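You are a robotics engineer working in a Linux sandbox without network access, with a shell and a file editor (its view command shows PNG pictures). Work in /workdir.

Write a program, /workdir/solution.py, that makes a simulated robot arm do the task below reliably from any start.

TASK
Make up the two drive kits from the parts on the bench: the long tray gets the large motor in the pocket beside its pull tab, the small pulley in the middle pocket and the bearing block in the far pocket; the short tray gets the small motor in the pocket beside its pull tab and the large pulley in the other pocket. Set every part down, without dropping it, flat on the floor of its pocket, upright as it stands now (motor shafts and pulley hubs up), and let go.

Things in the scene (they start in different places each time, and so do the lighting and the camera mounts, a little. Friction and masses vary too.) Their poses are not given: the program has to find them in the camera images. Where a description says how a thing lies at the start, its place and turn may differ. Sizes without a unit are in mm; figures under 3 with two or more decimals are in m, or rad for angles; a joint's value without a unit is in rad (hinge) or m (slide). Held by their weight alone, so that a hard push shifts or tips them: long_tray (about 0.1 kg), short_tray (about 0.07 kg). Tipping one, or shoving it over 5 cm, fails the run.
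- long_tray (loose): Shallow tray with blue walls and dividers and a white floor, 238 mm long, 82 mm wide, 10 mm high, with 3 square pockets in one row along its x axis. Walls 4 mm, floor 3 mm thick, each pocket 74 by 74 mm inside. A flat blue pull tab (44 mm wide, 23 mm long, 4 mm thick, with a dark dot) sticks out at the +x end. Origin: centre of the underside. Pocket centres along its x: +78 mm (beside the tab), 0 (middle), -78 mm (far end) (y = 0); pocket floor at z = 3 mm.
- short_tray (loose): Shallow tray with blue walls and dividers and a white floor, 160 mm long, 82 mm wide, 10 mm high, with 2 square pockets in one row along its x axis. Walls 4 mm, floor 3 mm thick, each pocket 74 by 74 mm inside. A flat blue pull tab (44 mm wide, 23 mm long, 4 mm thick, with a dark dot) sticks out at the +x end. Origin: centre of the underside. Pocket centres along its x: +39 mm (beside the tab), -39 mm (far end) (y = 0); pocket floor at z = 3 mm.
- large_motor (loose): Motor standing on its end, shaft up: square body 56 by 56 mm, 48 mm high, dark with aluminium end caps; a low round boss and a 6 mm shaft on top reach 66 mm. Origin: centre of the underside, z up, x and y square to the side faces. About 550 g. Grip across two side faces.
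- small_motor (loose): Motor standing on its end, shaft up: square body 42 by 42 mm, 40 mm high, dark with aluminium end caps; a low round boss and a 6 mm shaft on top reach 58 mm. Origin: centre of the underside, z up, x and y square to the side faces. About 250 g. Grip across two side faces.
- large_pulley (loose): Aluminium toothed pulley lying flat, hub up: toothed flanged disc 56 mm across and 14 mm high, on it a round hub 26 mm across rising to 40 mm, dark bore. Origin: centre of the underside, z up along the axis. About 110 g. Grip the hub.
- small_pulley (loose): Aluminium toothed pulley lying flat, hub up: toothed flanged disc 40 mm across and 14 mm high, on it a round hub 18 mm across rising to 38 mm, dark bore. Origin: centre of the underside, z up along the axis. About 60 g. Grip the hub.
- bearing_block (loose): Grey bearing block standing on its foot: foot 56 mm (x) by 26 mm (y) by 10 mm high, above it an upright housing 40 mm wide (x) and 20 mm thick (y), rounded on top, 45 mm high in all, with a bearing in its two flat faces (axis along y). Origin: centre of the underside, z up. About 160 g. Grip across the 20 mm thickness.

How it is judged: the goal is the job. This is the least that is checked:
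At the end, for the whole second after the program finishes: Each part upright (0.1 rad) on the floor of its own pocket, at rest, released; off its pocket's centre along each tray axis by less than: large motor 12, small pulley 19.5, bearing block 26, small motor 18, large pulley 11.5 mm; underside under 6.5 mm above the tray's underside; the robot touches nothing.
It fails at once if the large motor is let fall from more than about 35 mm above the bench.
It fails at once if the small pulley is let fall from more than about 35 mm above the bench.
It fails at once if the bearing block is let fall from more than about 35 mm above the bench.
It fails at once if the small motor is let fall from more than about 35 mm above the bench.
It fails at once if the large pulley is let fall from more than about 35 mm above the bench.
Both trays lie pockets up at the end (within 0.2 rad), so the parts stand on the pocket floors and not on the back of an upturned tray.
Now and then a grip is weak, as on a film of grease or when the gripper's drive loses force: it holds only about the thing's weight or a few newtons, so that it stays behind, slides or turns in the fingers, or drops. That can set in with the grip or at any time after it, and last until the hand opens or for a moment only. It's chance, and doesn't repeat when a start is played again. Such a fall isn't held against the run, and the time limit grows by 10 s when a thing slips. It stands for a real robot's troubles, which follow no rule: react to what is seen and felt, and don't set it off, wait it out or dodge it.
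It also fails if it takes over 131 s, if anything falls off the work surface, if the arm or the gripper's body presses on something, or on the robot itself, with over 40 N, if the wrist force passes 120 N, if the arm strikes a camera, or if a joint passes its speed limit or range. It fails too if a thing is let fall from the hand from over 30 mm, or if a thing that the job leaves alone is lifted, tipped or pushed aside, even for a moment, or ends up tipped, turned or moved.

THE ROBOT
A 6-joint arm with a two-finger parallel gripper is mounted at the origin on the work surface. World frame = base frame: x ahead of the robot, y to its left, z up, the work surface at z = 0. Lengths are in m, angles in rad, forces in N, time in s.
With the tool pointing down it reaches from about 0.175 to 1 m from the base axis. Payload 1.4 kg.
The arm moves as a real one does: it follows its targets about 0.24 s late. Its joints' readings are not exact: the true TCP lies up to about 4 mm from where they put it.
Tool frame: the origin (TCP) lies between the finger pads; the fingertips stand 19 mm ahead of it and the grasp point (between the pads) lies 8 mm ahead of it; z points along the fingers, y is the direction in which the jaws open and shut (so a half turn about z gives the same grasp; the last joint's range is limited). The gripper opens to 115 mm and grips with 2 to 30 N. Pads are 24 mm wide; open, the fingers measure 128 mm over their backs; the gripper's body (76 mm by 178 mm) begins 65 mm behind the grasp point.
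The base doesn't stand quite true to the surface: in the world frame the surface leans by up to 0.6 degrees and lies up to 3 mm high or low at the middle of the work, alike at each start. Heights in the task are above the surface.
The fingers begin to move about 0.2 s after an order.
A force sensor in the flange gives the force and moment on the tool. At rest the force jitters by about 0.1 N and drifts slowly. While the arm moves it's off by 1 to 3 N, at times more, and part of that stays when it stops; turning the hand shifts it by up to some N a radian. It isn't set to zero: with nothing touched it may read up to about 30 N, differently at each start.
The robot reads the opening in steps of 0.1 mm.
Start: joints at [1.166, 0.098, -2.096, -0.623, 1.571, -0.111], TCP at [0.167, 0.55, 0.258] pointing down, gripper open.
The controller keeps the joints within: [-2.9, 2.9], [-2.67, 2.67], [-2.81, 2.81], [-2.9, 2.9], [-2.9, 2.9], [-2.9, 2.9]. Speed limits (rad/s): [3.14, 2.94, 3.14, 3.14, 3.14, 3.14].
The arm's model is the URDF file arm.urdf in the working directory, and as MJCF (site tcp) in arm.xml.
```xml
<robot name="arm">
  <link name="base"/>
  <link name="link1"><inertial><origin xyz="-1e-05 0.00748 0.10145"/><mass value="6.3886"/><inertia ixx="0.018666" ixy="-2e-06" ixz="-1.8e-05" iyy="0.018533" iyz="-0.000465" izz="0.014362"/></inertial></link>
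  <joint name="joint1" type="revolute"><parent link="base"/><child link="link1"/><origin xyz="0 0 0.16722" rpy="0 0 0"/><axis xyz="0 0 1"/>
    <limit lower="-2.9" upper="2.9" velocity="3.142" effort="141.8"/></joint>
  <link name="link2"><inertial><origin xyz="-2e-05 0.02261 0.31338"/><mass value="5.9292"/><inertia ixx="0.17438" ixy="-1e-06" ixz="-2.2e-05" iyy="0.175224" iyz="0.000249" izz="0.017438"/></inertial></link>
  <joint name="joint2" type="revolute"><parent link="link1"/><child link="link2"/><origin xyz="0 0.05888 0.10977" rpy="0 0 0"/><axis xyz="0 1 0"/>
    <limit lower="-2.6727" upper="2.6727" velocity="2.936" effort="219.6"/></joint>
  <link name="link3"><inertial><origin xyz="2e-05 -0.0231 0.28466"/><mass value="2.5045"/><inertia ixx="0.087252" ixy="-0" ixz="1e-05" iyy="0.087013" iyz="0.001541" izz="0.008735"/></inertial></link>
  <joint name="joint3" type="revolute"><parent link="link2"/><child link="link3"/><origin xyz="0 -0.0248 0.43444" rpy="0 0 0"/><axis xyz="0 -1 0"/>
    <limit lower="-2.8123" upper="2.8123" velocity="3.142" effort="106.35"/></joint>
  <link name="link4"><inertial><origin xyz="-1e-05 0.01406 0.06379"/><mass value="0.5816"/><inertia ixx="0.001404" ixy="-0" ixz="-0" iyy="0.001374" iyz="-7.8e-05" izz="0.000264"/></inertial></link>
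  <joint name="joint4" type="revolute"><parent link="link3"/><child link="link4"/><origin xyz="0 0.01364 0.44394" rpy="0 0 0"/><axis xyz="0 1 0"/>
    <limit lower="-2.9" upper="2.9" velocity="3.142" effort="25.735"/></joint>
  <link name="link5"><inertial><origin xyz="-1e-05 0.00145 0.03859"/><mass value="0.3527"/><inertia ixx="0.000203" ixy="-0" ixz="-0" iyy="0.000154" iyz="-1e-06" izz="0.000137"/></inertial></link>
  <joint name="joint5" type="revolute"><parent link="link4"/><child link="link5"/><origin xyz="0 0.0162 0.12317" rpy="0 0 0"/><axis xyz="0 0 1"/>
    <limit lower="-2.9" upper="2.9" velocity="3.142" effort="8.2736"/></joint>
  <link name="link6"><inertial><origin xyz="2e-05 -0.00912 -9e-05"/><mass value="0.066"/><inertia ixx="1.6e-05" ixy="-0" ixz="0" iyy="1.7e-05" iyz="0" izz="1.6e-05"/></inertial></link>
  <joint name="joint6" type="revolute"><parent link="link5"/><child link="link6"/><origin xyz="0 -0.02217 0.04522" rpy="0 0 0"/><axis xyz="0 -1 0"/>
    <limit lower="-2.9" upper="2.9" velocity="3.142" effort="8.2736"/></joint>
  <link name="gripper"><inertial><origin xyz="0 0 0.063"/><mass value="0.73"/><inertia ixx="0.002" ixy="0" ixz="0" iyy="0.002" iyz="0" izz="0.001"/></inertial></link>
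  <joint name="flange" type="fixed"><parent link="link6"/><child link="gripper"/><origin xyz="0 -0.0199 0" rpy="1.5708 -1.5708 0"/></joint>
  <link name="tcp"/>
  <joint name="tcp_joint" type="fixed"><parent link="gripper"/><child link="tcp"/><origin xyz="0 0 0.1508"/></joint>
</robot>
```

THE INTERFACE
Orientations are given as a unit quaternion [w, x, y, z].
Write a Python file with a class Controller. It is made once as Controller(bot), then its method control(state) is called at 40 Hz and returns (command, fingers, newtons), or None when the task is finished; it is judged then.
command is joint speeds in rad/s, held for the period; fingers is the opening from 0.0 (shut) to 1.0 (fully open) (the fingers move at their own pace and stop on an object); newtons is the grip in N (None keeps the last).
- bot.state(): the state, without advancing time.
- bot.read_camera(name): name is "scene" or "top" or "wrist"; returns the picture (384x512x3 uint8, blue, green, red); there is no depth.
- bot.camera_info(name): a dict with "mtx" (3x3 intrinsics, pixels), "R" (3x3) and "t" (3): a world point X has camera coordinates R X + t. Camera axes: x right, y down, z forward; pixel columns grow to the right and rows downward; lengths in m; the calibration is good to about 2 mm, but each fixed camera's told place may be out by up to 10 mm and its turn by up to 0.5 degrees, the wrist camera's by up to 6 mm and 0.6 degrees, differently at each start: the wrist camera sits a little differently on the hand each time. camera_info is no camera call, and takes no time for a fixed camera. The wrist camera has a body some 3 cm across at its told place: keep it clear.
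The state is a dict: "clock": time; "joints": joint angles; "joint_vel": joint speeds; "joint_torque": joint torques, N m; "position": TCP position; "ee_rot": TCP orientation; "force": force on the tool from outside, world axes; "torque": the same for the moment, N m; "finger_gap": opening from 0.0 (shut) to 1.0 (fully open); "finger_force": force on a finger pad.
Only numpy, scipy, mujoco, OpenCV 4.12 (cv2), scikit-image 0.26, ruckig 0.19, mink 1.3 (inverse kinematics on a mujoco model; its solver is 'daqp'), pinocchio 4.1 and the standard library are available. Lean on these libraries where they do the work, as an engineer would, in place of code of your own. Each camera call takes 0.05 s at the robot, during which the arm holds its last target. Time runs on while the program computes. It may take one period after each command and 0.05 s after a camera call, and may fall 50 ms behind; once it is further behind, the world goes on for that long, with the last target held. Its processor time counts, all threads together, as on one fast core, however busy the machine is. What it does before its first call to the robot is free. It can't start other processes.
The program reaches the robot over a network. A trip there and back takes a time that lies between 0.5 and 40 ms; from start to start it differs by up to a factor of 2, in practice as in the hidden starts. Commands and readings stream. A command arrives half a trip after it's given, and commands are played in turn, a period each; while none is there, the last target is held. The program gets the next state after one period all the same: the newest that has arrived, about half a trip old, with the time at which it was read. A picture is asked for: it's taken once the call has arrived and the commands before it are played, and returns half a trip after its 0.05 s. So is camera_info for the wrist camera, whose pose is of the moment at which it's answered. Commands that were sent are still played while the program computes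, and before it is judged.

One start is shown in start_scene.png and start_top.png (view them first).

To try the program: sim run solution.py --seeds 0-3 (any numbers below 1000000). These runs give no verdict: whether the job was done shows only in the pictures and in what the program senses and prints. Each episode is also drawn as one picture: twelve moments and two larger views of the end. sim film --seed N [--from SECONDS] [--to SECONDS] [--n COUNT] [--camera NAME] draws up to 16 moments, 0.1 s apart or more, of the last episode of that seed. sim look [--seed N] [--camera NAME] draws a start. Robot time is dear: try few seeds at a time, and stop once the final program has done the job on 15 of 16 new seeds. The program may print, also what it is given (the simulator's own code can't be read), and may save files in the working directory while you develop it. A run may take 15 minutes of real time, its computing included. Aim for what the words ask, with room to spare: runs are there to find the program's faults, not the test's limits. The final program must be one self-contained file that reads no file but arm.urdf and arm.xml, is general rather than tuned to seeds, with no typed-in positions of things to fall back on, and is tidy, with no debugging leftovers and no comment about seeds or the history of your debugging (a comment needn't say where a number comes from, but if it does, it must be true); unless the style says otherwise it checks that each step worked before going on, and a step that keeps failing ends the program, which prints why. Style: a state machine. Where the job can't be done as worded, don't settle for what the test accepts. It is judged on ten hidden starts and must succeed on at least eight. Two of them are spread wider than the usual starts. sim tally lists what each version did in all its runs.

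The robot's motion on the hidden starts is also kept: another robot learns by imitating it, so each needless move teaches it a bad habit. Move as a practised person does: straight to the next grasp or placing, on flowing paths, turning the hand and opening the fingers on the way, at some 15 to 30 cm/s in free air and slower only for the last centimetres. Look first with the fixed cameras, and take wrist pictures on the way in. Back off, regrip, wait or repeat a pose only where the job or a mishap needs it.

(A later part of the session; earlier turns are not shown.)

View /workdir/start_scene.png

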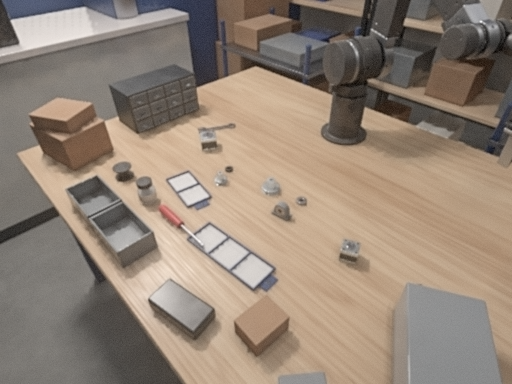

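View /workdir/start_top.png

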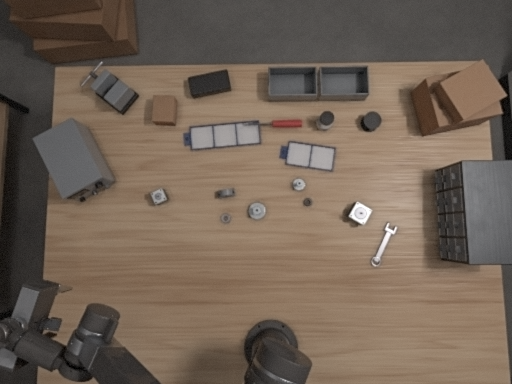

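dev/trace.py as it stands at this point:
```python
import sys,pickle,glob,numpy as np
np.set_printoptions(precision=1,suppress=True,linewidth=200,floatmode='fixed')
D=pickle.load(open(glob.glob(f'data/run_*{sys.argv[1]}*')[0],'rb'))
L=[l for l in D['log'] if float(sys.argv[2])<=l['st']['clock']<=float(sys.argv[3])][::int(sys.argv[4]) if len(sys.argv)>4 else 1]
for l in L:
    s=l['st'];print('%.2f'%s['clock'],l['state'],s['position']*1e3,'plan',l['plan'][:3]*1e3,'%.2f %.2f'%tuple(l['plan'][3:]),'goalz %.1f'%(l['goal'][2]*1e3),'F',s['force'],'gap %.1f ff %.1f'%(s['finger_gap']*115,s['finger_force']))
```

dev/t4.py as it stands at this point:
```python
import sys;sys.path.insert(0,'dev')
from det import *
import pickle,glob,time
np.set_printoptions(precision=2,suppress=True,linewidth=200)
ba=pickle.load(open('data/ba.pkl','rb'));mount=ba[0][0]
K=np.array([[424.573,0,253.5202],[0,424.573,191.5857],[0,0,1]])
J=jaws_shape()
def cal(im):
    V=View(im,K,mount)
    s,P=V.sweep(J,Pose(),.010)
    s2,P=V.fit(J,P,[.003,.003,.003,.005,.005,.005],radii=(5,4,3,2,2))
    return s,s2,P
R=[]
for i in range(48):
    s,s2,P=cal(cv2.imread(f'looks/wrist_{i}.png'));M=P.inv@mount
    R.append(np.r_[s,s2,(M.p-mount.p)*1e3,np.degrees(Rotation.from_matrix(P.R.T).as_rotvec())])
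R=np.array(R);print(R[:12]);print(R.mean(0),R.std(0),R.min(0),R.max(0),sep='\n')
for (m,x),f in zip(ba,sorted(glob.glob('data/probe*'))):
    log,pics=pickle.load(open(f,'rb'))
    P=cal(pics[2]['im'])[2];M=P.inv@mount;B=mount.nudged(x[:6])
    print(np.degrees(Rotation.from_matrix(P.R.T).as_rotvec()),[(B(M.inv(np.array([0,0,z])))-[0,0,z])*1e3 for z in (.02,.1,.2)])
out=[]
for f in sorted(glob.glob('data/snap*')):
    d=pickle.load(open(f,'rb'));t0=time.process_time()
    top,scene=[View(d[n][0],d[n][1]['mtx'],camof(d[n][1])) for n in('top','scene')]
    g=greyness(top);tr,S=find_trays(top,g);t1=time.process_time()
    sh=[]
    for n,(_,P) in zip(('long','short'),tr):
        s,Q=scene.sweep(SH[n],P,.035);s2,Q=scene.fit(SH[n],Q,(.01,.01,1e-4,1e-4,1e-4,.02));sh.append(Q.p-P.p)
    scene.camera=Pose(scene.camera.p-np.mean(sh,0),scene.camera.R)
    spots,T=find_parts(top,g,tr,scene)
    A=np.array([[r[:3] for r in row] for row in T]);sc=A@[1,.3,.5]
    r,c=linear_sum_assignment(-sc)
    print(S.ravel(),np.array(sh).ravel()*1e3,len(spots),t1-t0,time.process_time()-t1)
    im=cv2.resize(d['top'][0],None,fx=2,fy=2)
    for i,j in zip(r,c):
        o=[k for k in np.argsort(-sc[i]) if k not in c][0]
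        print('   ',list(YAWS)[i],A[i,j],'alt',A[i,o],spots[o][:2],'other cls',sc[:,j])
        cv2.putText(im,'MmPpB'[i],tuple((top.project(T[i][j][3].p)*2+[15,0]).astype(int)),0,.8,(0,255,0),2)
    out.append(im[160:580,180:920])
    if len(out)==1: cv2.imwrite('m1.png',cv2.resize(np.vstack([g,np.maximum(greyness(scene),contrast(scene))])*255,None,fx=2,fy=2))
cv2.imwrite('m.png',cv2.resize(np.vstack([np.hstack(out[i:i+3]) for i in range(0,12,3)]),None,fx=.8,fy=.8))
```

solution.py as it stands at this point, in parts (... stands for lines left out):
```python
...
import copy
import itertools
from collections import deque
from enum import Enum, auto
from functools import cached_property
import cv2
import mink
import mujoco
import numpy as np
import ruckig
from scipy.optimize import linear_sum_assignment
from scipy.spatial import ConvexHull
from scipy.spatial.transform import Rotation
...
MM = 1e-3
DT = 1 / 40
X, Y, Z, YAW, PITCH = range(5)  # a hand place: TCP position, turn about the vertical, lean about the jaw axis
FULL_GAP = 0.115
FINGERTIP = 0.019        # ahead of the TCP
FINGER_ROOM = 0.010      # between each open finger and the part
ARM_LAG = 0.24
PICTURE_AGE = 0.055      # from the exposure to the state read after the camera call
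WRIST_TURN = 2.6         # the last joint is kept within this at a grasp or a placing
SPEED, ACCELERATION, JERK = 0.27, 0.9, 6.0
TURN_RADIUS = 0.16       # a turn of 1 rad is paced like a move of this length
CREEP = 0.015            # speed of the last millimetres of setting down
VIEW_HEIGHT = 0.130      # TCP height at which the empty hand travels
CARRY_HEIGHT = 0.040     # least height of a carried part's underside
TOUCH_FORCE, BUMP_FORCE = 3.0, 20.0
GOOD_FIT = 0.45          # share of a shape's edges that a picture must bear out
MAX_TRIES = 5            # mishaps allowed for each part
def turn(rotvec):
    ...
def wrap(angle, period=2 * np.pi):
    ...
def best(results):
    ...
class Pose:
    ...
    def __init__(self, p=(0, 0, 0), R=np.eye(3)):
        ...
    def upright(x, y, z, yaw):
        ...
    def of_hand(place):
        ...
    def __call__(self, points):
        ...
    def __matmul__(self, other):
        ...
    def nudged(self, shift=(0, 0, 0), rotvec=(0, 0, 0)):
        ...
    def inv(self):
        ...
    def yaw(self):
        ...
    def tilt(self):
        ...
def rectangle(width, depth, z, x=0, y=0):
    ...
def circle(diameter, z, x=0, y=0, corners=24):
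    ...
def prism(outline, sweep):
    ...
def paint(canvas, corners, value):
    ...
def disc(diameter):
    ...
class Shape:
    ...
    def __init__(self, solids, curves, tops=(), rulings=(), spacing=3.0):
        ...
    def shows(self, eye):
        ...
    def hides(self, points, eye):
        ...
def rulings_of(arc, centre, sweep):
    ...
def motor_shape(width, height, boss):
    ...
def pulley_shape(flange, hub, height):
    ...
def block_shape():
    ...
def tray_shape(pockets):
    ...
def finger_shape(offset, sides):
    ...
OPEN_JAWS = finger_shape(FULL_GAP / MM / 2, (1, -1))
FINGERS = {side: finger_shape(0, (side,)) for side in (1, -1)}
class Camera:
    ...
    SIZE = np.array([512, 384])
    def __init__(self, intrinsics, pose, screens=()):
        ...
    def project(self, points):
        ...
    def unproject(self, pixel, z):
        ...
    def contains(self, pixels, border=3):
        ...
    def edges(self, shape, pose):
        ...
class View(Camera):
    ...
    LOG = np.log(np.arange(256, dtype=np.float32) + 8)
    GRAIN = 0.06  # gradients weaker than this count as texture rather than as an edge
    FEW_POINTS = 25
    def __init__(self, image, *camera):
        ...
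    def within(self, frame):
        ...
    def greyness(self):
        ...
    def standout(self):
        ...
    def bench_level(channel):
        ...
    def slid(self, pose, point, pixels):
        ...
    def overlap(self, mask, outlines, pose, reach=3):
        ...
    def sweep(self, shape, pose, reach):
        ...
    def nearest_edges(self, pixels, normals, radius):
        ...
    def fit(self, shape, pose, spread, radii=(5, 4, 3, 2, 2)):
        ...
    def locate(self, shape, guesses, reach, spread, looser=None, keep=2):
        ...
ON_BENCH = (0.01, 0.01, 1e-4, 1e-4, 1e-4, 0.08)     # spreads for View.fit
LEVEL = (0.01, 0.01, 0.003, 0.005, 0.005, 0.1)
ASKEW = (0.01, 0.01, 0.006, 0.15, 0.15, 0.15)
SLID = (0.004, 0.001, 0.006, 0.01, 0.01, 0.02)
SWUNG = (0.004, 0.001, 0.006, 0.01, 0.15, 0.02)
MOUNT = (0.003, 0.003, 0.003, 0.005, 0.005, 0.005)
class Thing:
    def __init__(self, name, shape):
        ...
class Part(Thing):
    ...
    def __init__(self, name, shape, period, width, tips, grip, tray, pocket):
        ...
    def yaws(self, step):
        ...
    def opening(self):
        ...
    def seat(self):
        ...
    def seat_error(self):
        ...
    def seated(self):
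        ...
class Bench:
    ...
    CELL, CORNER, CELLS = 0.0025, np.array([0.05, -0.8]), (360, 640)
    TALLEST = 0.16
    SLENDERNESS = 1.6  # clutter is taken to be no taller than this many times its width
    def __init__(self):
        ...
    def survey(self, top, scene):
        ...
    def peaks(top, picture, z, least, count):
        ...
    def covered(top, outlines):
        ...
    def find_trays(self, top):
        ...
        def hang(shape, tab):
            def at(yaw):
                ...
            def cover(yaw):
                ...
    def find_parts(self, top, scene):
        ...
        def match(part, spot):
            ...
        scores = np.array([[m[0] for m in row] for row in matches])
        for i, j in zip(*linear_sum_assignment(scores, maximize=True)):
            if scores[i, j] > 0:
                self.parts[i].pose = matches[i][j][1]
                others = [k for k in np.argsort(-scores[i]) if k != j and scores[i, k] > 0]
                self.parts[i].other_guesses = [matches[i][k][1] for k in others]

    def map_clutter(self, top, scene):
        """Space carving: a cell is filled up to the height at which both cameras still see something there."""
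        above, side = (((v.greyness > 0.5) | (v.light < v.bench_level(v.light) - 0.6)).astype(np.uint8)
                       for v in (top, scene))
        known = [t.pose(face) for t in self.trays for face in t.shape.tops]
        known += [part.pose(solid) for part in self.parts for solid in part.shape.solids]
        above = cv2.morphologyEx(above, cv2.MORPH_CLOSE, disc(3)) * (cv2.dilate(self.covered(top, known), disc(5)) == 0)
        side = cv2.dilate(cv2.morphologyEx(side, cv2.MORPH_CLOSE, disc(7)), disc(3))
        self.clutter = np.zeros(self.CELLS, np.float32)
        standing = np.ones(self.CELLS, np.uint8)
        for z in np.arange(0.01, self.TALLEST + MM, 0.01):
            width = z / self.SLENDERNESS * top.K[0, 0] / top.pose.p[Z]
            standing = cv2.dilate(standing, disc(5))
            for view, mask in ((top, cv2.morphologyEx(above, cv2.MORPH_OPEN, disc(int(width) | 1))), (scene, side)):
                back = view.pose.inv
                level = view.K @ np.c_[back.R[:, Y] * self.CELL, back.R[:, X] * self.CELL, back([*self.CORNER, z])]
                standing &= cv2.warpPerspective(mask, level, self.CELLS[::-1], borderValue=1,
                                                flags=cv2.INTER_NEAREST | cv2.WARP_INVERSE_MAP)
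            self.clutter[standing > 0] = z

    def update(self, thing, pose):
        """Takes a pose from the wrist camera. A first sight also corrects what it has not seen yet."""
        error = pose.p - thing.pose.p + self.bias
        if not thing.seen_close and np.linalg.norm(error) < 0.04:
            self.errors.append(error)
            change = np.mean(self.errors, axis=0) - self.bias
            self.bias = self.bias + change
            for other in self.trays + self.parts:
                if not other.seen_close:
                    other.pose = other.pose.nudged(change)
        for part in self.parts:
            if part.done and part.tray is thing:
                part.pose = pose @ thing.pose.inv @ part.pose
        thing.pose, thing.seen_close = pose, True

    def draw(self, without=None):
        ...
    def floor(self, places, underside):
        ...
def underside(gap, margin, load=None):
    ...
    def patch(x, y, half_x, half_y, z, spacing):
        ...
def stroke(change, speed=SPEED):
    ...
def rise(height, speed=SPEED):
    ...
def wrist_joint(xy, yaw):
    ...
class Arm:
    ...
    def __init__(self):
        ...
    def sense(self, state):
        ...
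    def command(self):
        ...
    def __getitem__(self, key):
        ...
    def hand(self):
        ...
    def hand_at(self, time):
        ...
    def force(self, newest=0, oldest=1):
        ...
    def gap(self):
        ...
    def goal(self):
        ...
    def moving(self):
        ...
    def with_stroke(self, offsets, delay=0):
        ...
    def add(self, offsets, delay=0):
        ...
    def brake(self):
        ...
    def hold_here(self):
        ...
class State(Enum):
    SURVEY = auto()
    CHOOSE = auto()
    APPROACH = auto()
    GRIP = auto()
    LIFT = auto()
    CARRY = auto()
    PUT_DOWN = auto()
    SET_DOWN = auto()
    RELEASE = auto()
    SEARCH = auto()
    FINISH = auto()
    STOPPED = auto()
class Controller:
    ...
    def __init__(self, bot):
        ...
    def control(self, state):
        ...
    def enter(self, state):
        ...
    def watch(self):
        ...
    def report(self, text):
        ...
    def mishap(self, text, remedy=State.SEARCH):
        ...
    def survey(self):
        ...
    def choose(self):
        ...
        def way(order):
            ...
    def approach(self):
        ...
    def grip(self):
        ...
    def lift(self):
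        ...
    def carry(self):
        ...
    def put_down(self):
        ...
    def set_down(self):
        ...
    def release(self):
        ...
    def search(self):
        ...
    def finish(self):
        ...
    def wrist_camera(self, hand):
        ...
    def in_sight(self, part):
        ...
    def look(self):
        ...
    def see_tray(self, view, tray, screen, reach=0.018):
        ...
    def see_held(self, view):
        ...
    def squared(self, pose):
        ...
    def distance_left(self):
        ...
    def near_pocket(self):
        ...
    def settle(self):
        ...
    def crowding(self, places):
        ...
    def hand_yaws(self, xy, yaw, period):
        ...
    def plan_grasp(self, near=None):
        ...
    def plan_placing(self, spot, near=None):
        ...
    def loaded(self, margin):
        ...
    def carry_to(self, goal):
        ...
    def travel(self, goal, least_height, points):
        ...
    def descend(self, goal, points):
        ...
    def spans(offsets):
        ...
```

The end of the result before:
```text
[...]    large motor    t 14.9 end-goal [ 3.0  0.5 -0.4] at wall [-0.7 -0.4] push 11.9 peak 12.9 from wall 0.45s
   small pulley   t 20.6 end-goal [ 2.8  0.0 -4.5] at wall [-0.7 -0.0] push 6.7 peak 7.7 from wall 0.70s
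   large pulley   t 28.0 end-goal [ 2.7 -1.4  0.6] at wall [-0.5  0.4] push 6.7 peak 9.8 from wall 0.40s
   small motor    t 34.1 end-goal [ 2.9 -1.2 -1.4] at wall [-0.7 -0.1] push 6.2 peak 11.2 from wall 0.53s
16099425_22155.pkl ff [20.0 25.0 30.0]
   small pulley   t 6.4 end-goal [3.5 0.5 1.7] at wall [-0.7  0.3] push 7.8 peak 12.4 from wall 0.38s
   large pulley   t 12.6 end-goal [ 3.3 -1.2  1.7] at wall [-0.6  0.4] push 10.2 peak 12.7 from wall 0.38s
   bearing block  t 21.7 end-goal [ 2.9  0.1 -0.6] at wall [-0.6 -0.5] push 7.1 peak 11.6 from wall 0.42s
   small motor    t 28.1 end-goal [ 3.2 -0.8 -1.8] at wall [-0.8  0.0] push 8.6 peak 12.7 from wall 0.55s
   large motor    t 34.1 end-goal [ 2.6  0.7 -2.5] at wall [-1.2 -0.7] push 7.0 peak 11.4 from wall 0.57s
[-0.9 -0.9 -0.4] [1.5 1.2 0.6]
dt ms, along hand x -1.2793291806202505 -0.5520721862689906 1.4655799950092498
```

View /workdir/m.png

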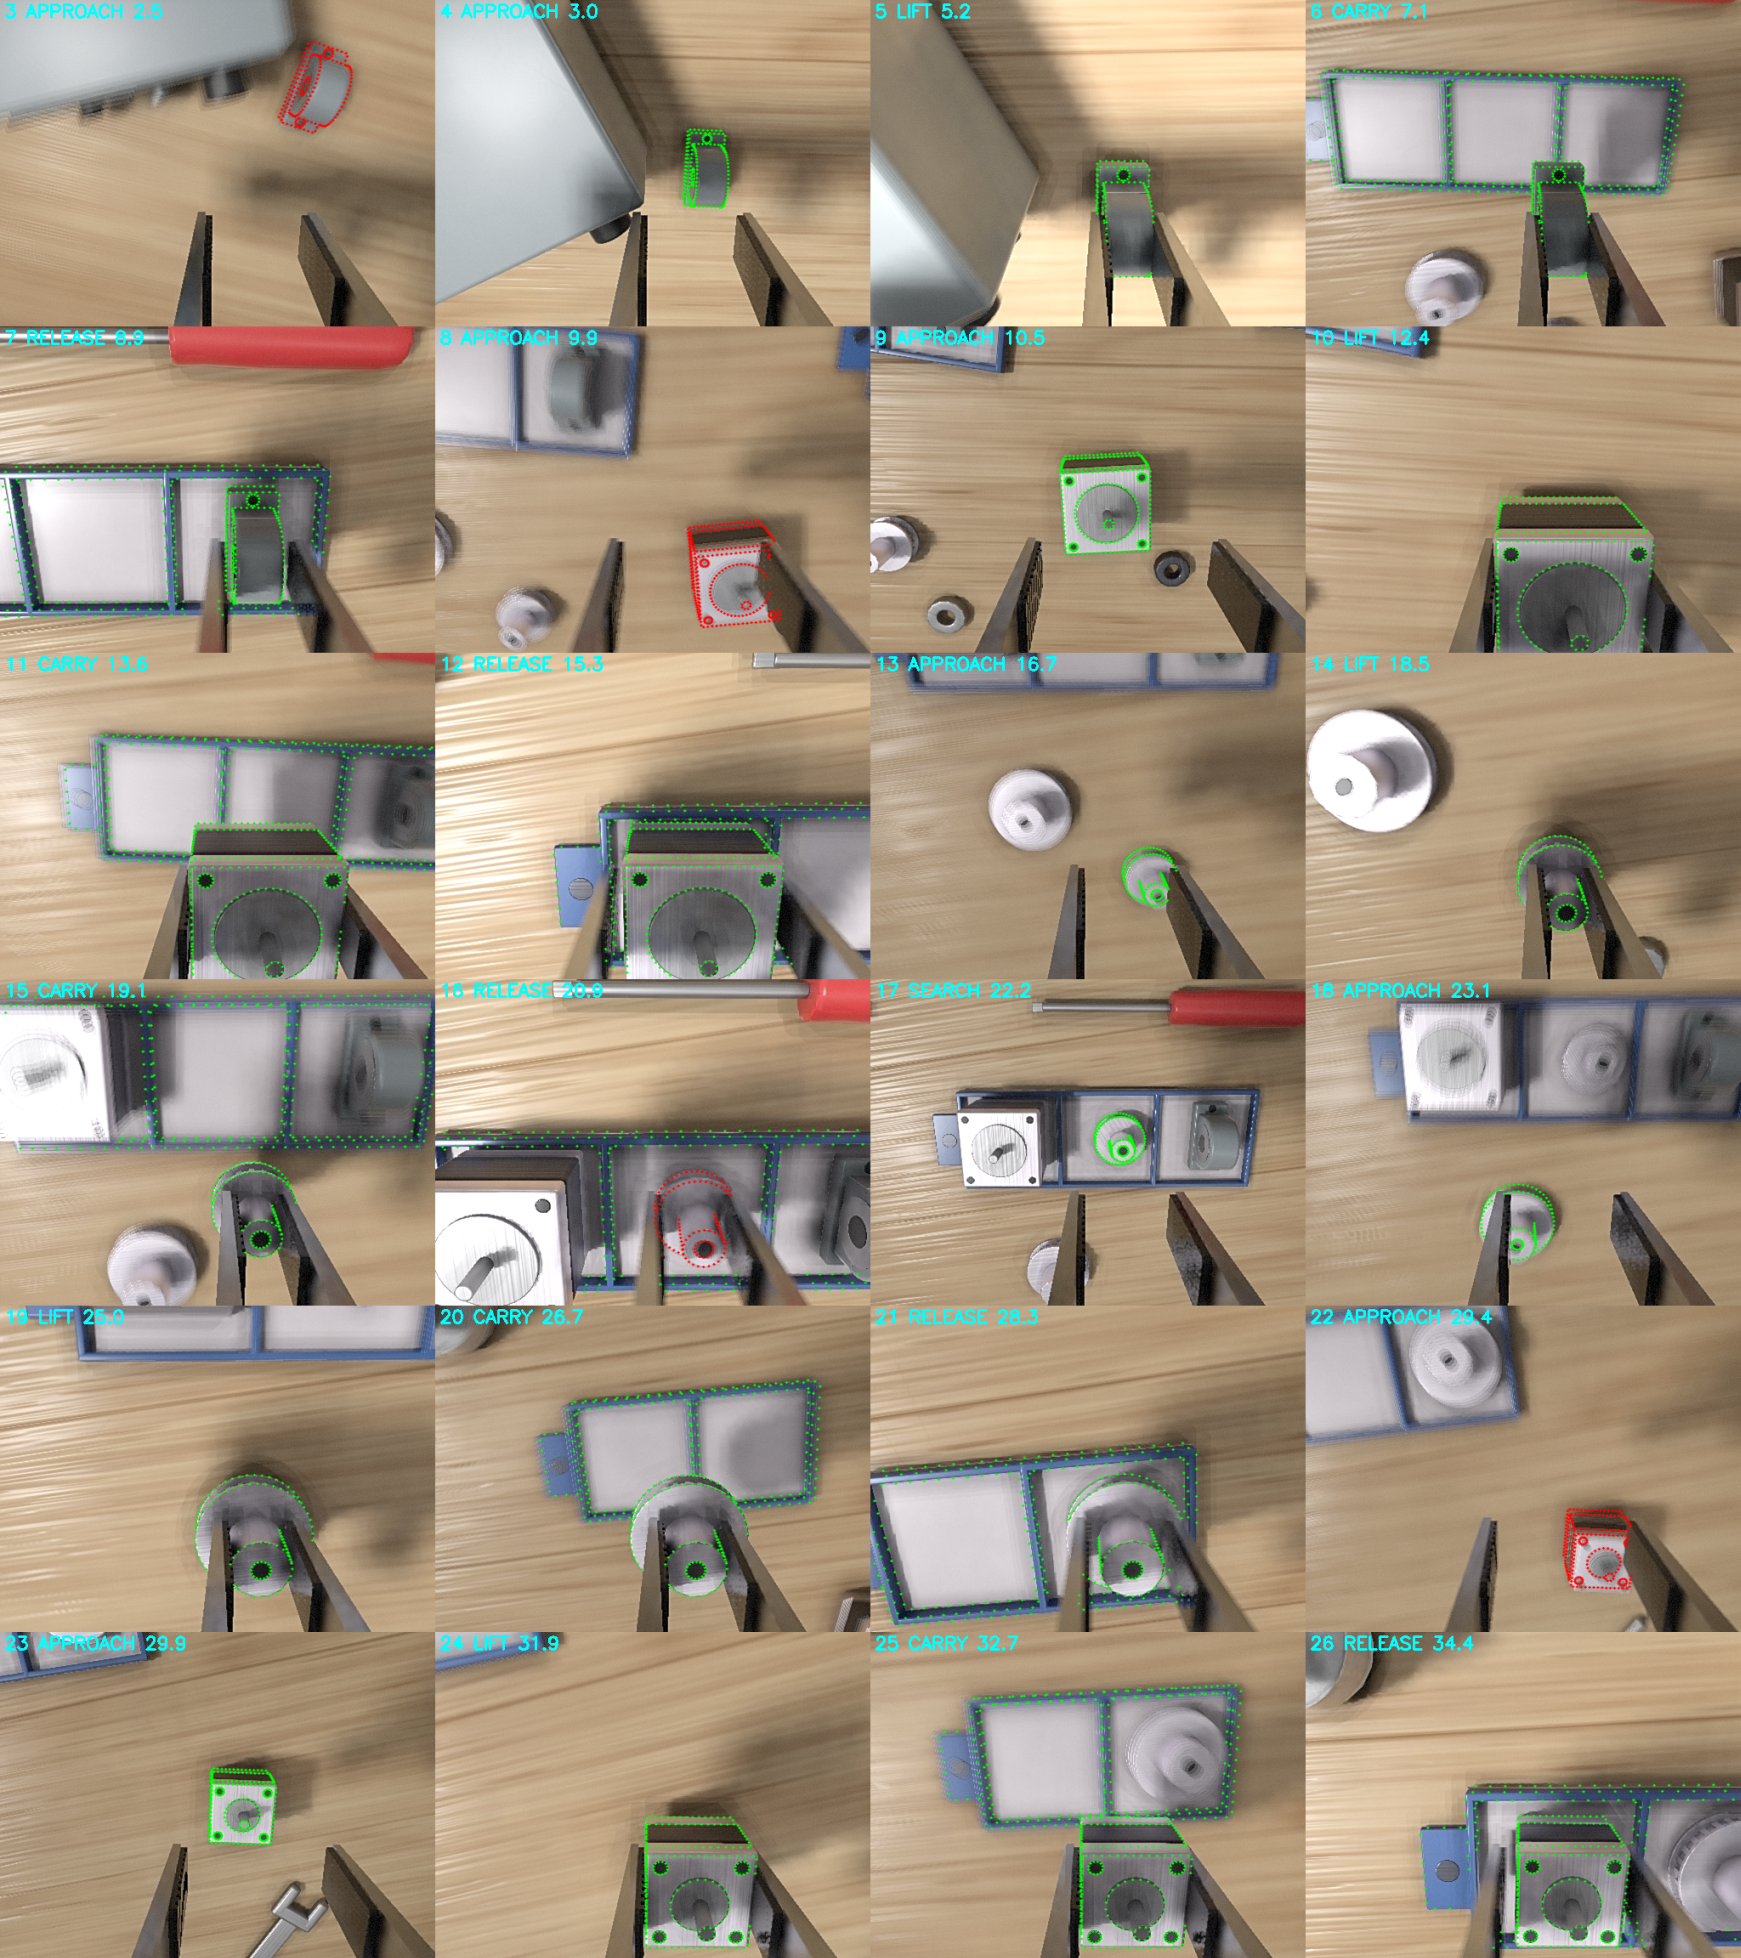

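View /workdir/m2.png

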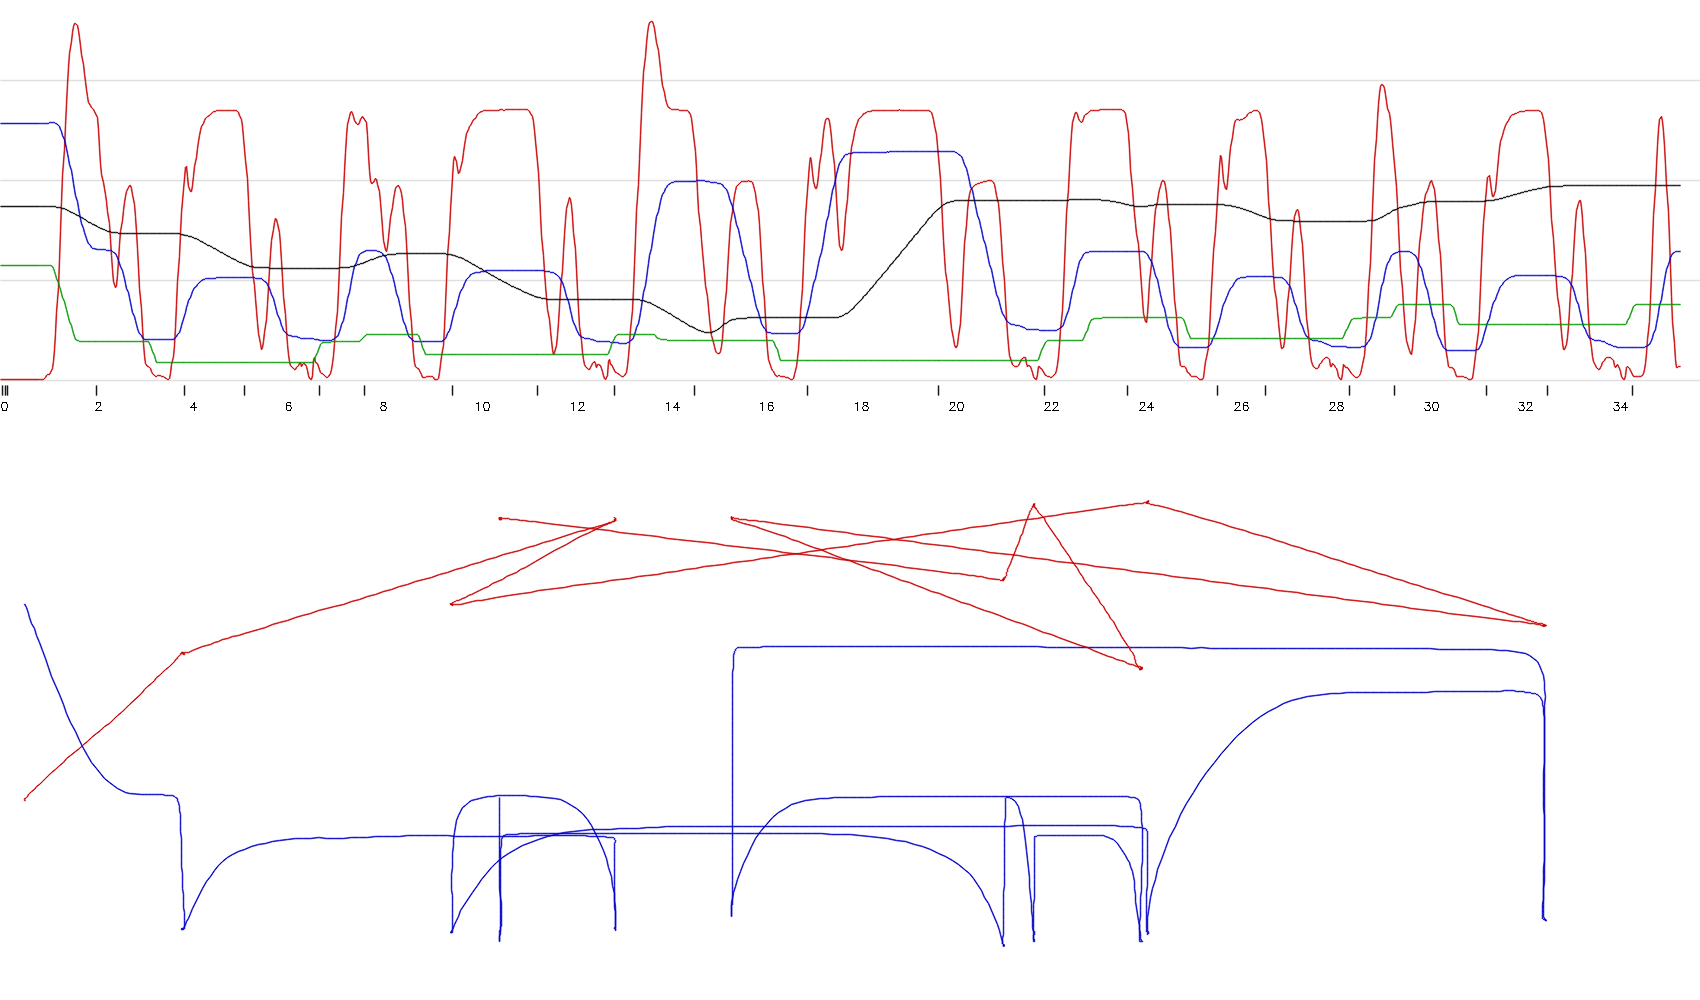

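```bash
cd /workdir; python3 dev/trace.py 16099423 20.1 21.4 2; sim film --seed 32 --from 20.3 --to 21.5 --n 12 --camera wrist
cat > dev/t6.py <<'EOF'
import sys;sys.path.insert(0,'.')
from solution import *
import pickle,glob,time
out=[]
for f in sorted(glob.glob('data/snap*')):
    d=pickle.load(open(f,'rb'))
    top,scene=[View(d[n][0],d[n][1]['mtx'],Pose(d[n][1]['t'],d[n][1]['R']).inv) for n in('top','scene')]
    B=Bench();t=time.process_time();print(B.survey(top,scene),round(time.process_time()-t,2),end=' ');B.draw()
    im=cv2.applyColorMap(np.clip(B.heights*1500,0,255).astype(np.uint8),cv2.COLORMAP_TURBO)[::-1,::-1]
    out.append(cv2.resize(im,None,fx=.9,fy=.9,interpolation=0))
cv2.imwrite('m.png',np.vstack([np.hstack(out[i:i+3]) for i in range(0,12,3)]))
EOF
python3 - <<'EOF'
s=open('solution.py').read()
a=s.index("    def map_clutter");b=s.index("    def update(")
s=s[:a]+'''    def map_clutter(self, top, scene):
        """Heights of everything that is neither a tray nor a part."""
        def not_wood(view):
            reddish = cv2.blur(view.warmth, (3, 3)) > view.bench_level(view.warmth) + 0.2
            mask = (view.greyness > 0.5) | (view.light < view.bench_level(view.light) - 0.6) | reddish
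            return mask.astype(np.uint8)

        known = [t.pose(face) for t in self.trays for face in t.shape.tops]
        known += [part.pose(solid) for part in self.parts for solid in part.shape.solids]
        unknown = cv2.dilate(self.covered(top, known), disc(5)) == 0
        side = cv2.dilate(cv2.morphologyEx(not_wood(scene), cv2.MORPH_CLOSE, disc(7)), disc(3))
        whole = cv2.morphologyEx(not_wood(top), cv2.MORPH_CLOSE, disc(3)) * unknown
        lids = (top.greyness > 0.85).astype(np.uint8) * unknown
        # Side faces that mirror the wood are missed, so a grey lid counts even where nothing shows beneath it.
        self.clutter = np.maximum(self.carve(top, whole, scene, side, 1), self.carve(top, lids, scene, side, 5))

    def carve(self, top, above, scene, side, overhang):
        """Space carving: a cell is filled up to the height at which both masks still cover it."""
        heights, standing = np.zeros(self.CELLS, np.float32), np.ones(self.CELLS, np.uint8)
        for z in np.arange(0.01, self.TALLEST + MM, 0.01):
            width = z / self.SLENDERNESS * top.K[0, 0] / top.pose.p[Z]
            standing = cv2.dilate(standing, disc(overhang))
            for view, mask in ((top, cv2.morphologyEx(above, cv2.MORPH_OPEN, disc(int(width) | 1))), (scene, side)):
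                back = view.pose.inv
                level = view.K @ np.c_[back.R[:, Y] * self.CELL, back.R[:, X] * self.CELL, back([*self.CORNER, z])]
                standing &= cv2.warpPerspective(mask, level, self.CELLS[::-1], borderValue=1,
                                                flags=cv2.INTER_NEAREST | cv2.WARP_INVERSE_MAP)
            heights[standing > 0] = z
        return heights

'''+s[b:]
open('solution.py','w').write(s)
EOF
OMP_NUM_THREADS=1 python3 dev/t6.py; ls -t pics | head -1; cp pics/$(ls -t pics | head -1) m1.png
```

View /workdir/m.png

View /workdir/m1.png

```text
20.12 SET_DOWN [654.6 103.6  39.9] plan [653.6 103.6  34.5] -0.16 0.00 goalz 37.5 F [1.0 0.5 4.0] gap 17.7 ff 7.0
20.17 SET_DOWN [654.8 103.7  39.3] plan [653.6 103.6  33.7] -0.16 0.00 goalz 37.5 F [0.2 0.4 4.1] gap 17.7 ff 7.0
20.22 SET_DOWN [654.9 103.7  38.5] plan [653.6 103.6  33.0] -0.16 0.00 goalz 37.5 F [0.1 0.5 3.9] gap 17.7 ff 7.0
20.27 SET_DOWN [654.8 103.7  37.5] plan [653.6 103.6  32.2] -0.16 0.00 goalz 37.5 F [0.2 0.6 5.0] gap 17.7 ff 7.0
20.32 SET_DOWN [654.9 103.7  36.8] plan [653.6 103.6  31.5] -0.16 0.00 goalz 37.5 F [0.5 0.1 5.9] gap 17.7 ff 7.0
20.37 SET_DOWN [655.0 103.7  35.9] plan [653.6 103.6  30.7] -0.16 0.00 goalz 37.5 F [ 0.5 -0.6  5.7] gap 17.7 ff 7.0
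20.42 SET_DOWN [655.0 103.7  35.1] plan [653.6 103.6  30.0] -0.16 0.00 goalz 37.5 F [ 1.4 -0.5  5.7] gap 17.7 ff 7.0
20.47 SET_DOWN [654.9 103.7  34.2] plan [653.6 103.6  29.5] -0.16 0.00 goalz 37.5 F [0.5 0.1 5.5] gap 17.7 ff 7.0
20.52 SET_DOWN [654.9 103.7  33.4] plan [653.6 103.6  29.5] -0.16 0.00 goalz 37.5 F [0.4 0.4 5.4] gap 17.7 ff 7.0
20.57 RELEASE [655.3 103.6  33.0] plan [653.6 103.6  30.6] -0.16 0.00 goalz 37.5 F [ 0.2 -1.2 12.4] gap 17.8 ff 8.7
20.62 RELEASE [655.9 103.6  33.0] plan [653.6 103.6  31.8] -0.16 0.00 goalz 37.5 F [-0.5 -1.2 12.5] gap 17.8 ff 7.8
20.67 RELEASE [656.3 103.6  33.0] plan [653.6 103.6  31.8] -0.16 0.00 goalz 37.5 F [-0.2 -1.3 13.3] gap 17.8 ff 7.4
20.72 RELEASE [656.4 103.6  33.0] plan [653.6 103.6  31.8] -0.16 0.00 goalz 37.5 F [-0.2 -1.2 11.3] gap 17.8 ff 6.6
20.77 RELEASE [656.4 103.6  33.0] plan [653.6 103.6  31.8] -0.16 0.00 goalz 37.5 F [-0.3 -1.2 11.2] gap 17.8 ff 6.8
20.82 RELEASE [656.4 104.0  33.0] plan [653.6 103.6  31.8] -0.16 0.00 goalz 37.5 F [1.1 2.3 9.9] gap 21.2 ff 3.0
20.87 RELEASE [656.4 104.1  33.0] plan [653.6 103.6  31.8] -0.16 0.00 goalz 37.5 F [1.3 1.4 9.6] gap 27.7 ff 2.6
20.98 RELEASE [656.2 104.1  33.0] plan [653.6 103.6  32.0] -0.16 0.00 goalz 37.5 F [0.6 1.5 9.3] gap 36.8 ff 2.7
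21.02 SEARCH [656.1 104.1  33.0] plan [653.7 103.6  32.8] -0.16 0.00 goalz 0.0 F [1.4 1.5 9.6] gap 37.5 ff 2.6
21.07 SEARCH [656.1 104.1  33.0] plan [654.0 103.6  33.9] -0.16 0.00 goalz 0.0 F [1.3 1.5 8.9] gap 37.8 ff 2.2
21.12 SEARCH [655.9 104.0  33.0] plan [654.7 103.6  35.7] -0.16 0.00 goalz 0.0 F [1.5 1.2 8.4] gap 37.9 ff 1.9
21.18 SEARCH [655.6 103.9  33.0] plan [655.0 103.6  39.1] -0.16 0.00 goalz 0.0 F [1.5 1.2 7.5] gap 38.0 ff 1.7
21.23 SEARCH [655.1 103.9  33.0] plan [655.0 103.6  44.7] -0.16 0.00 goalz 0.0 F [1.6 0.6 6.3] gap 38.0 ff 0.8
21.27 SEARCH [654.4 103.8  33.2] plan [655.0 103.6  52.6] -0.16 0.00 goalz 0.0 F [0.6 0.7 4.1] gap 38.0 ff 0.0
21.32 SEARCH [653.9 103.8  34.2] plan [655.0 103.6  62.7] -0.16 0.00 goalz 0.0 F [0.4 0.0 3.7] gap 38.0 ff 0.0
21.38 SEARCH [653.8 103.8  36.7] plan [655.0 103.6  74.7] -0.16 0.00 goalz 0.0 F [0.0 0.5 3.4] gap 38.0 ff 0.0
picture: /workdir/pics/part_0_32.png
[] 0.83 [] 0.83 [] 0.73 [] 0.7 [] 0.8 [] 1.14 [] 0.77 [] 0.82 [] 0.66 [] 0.67 [] 0.69 [] 0.69 part_0_32.png
```

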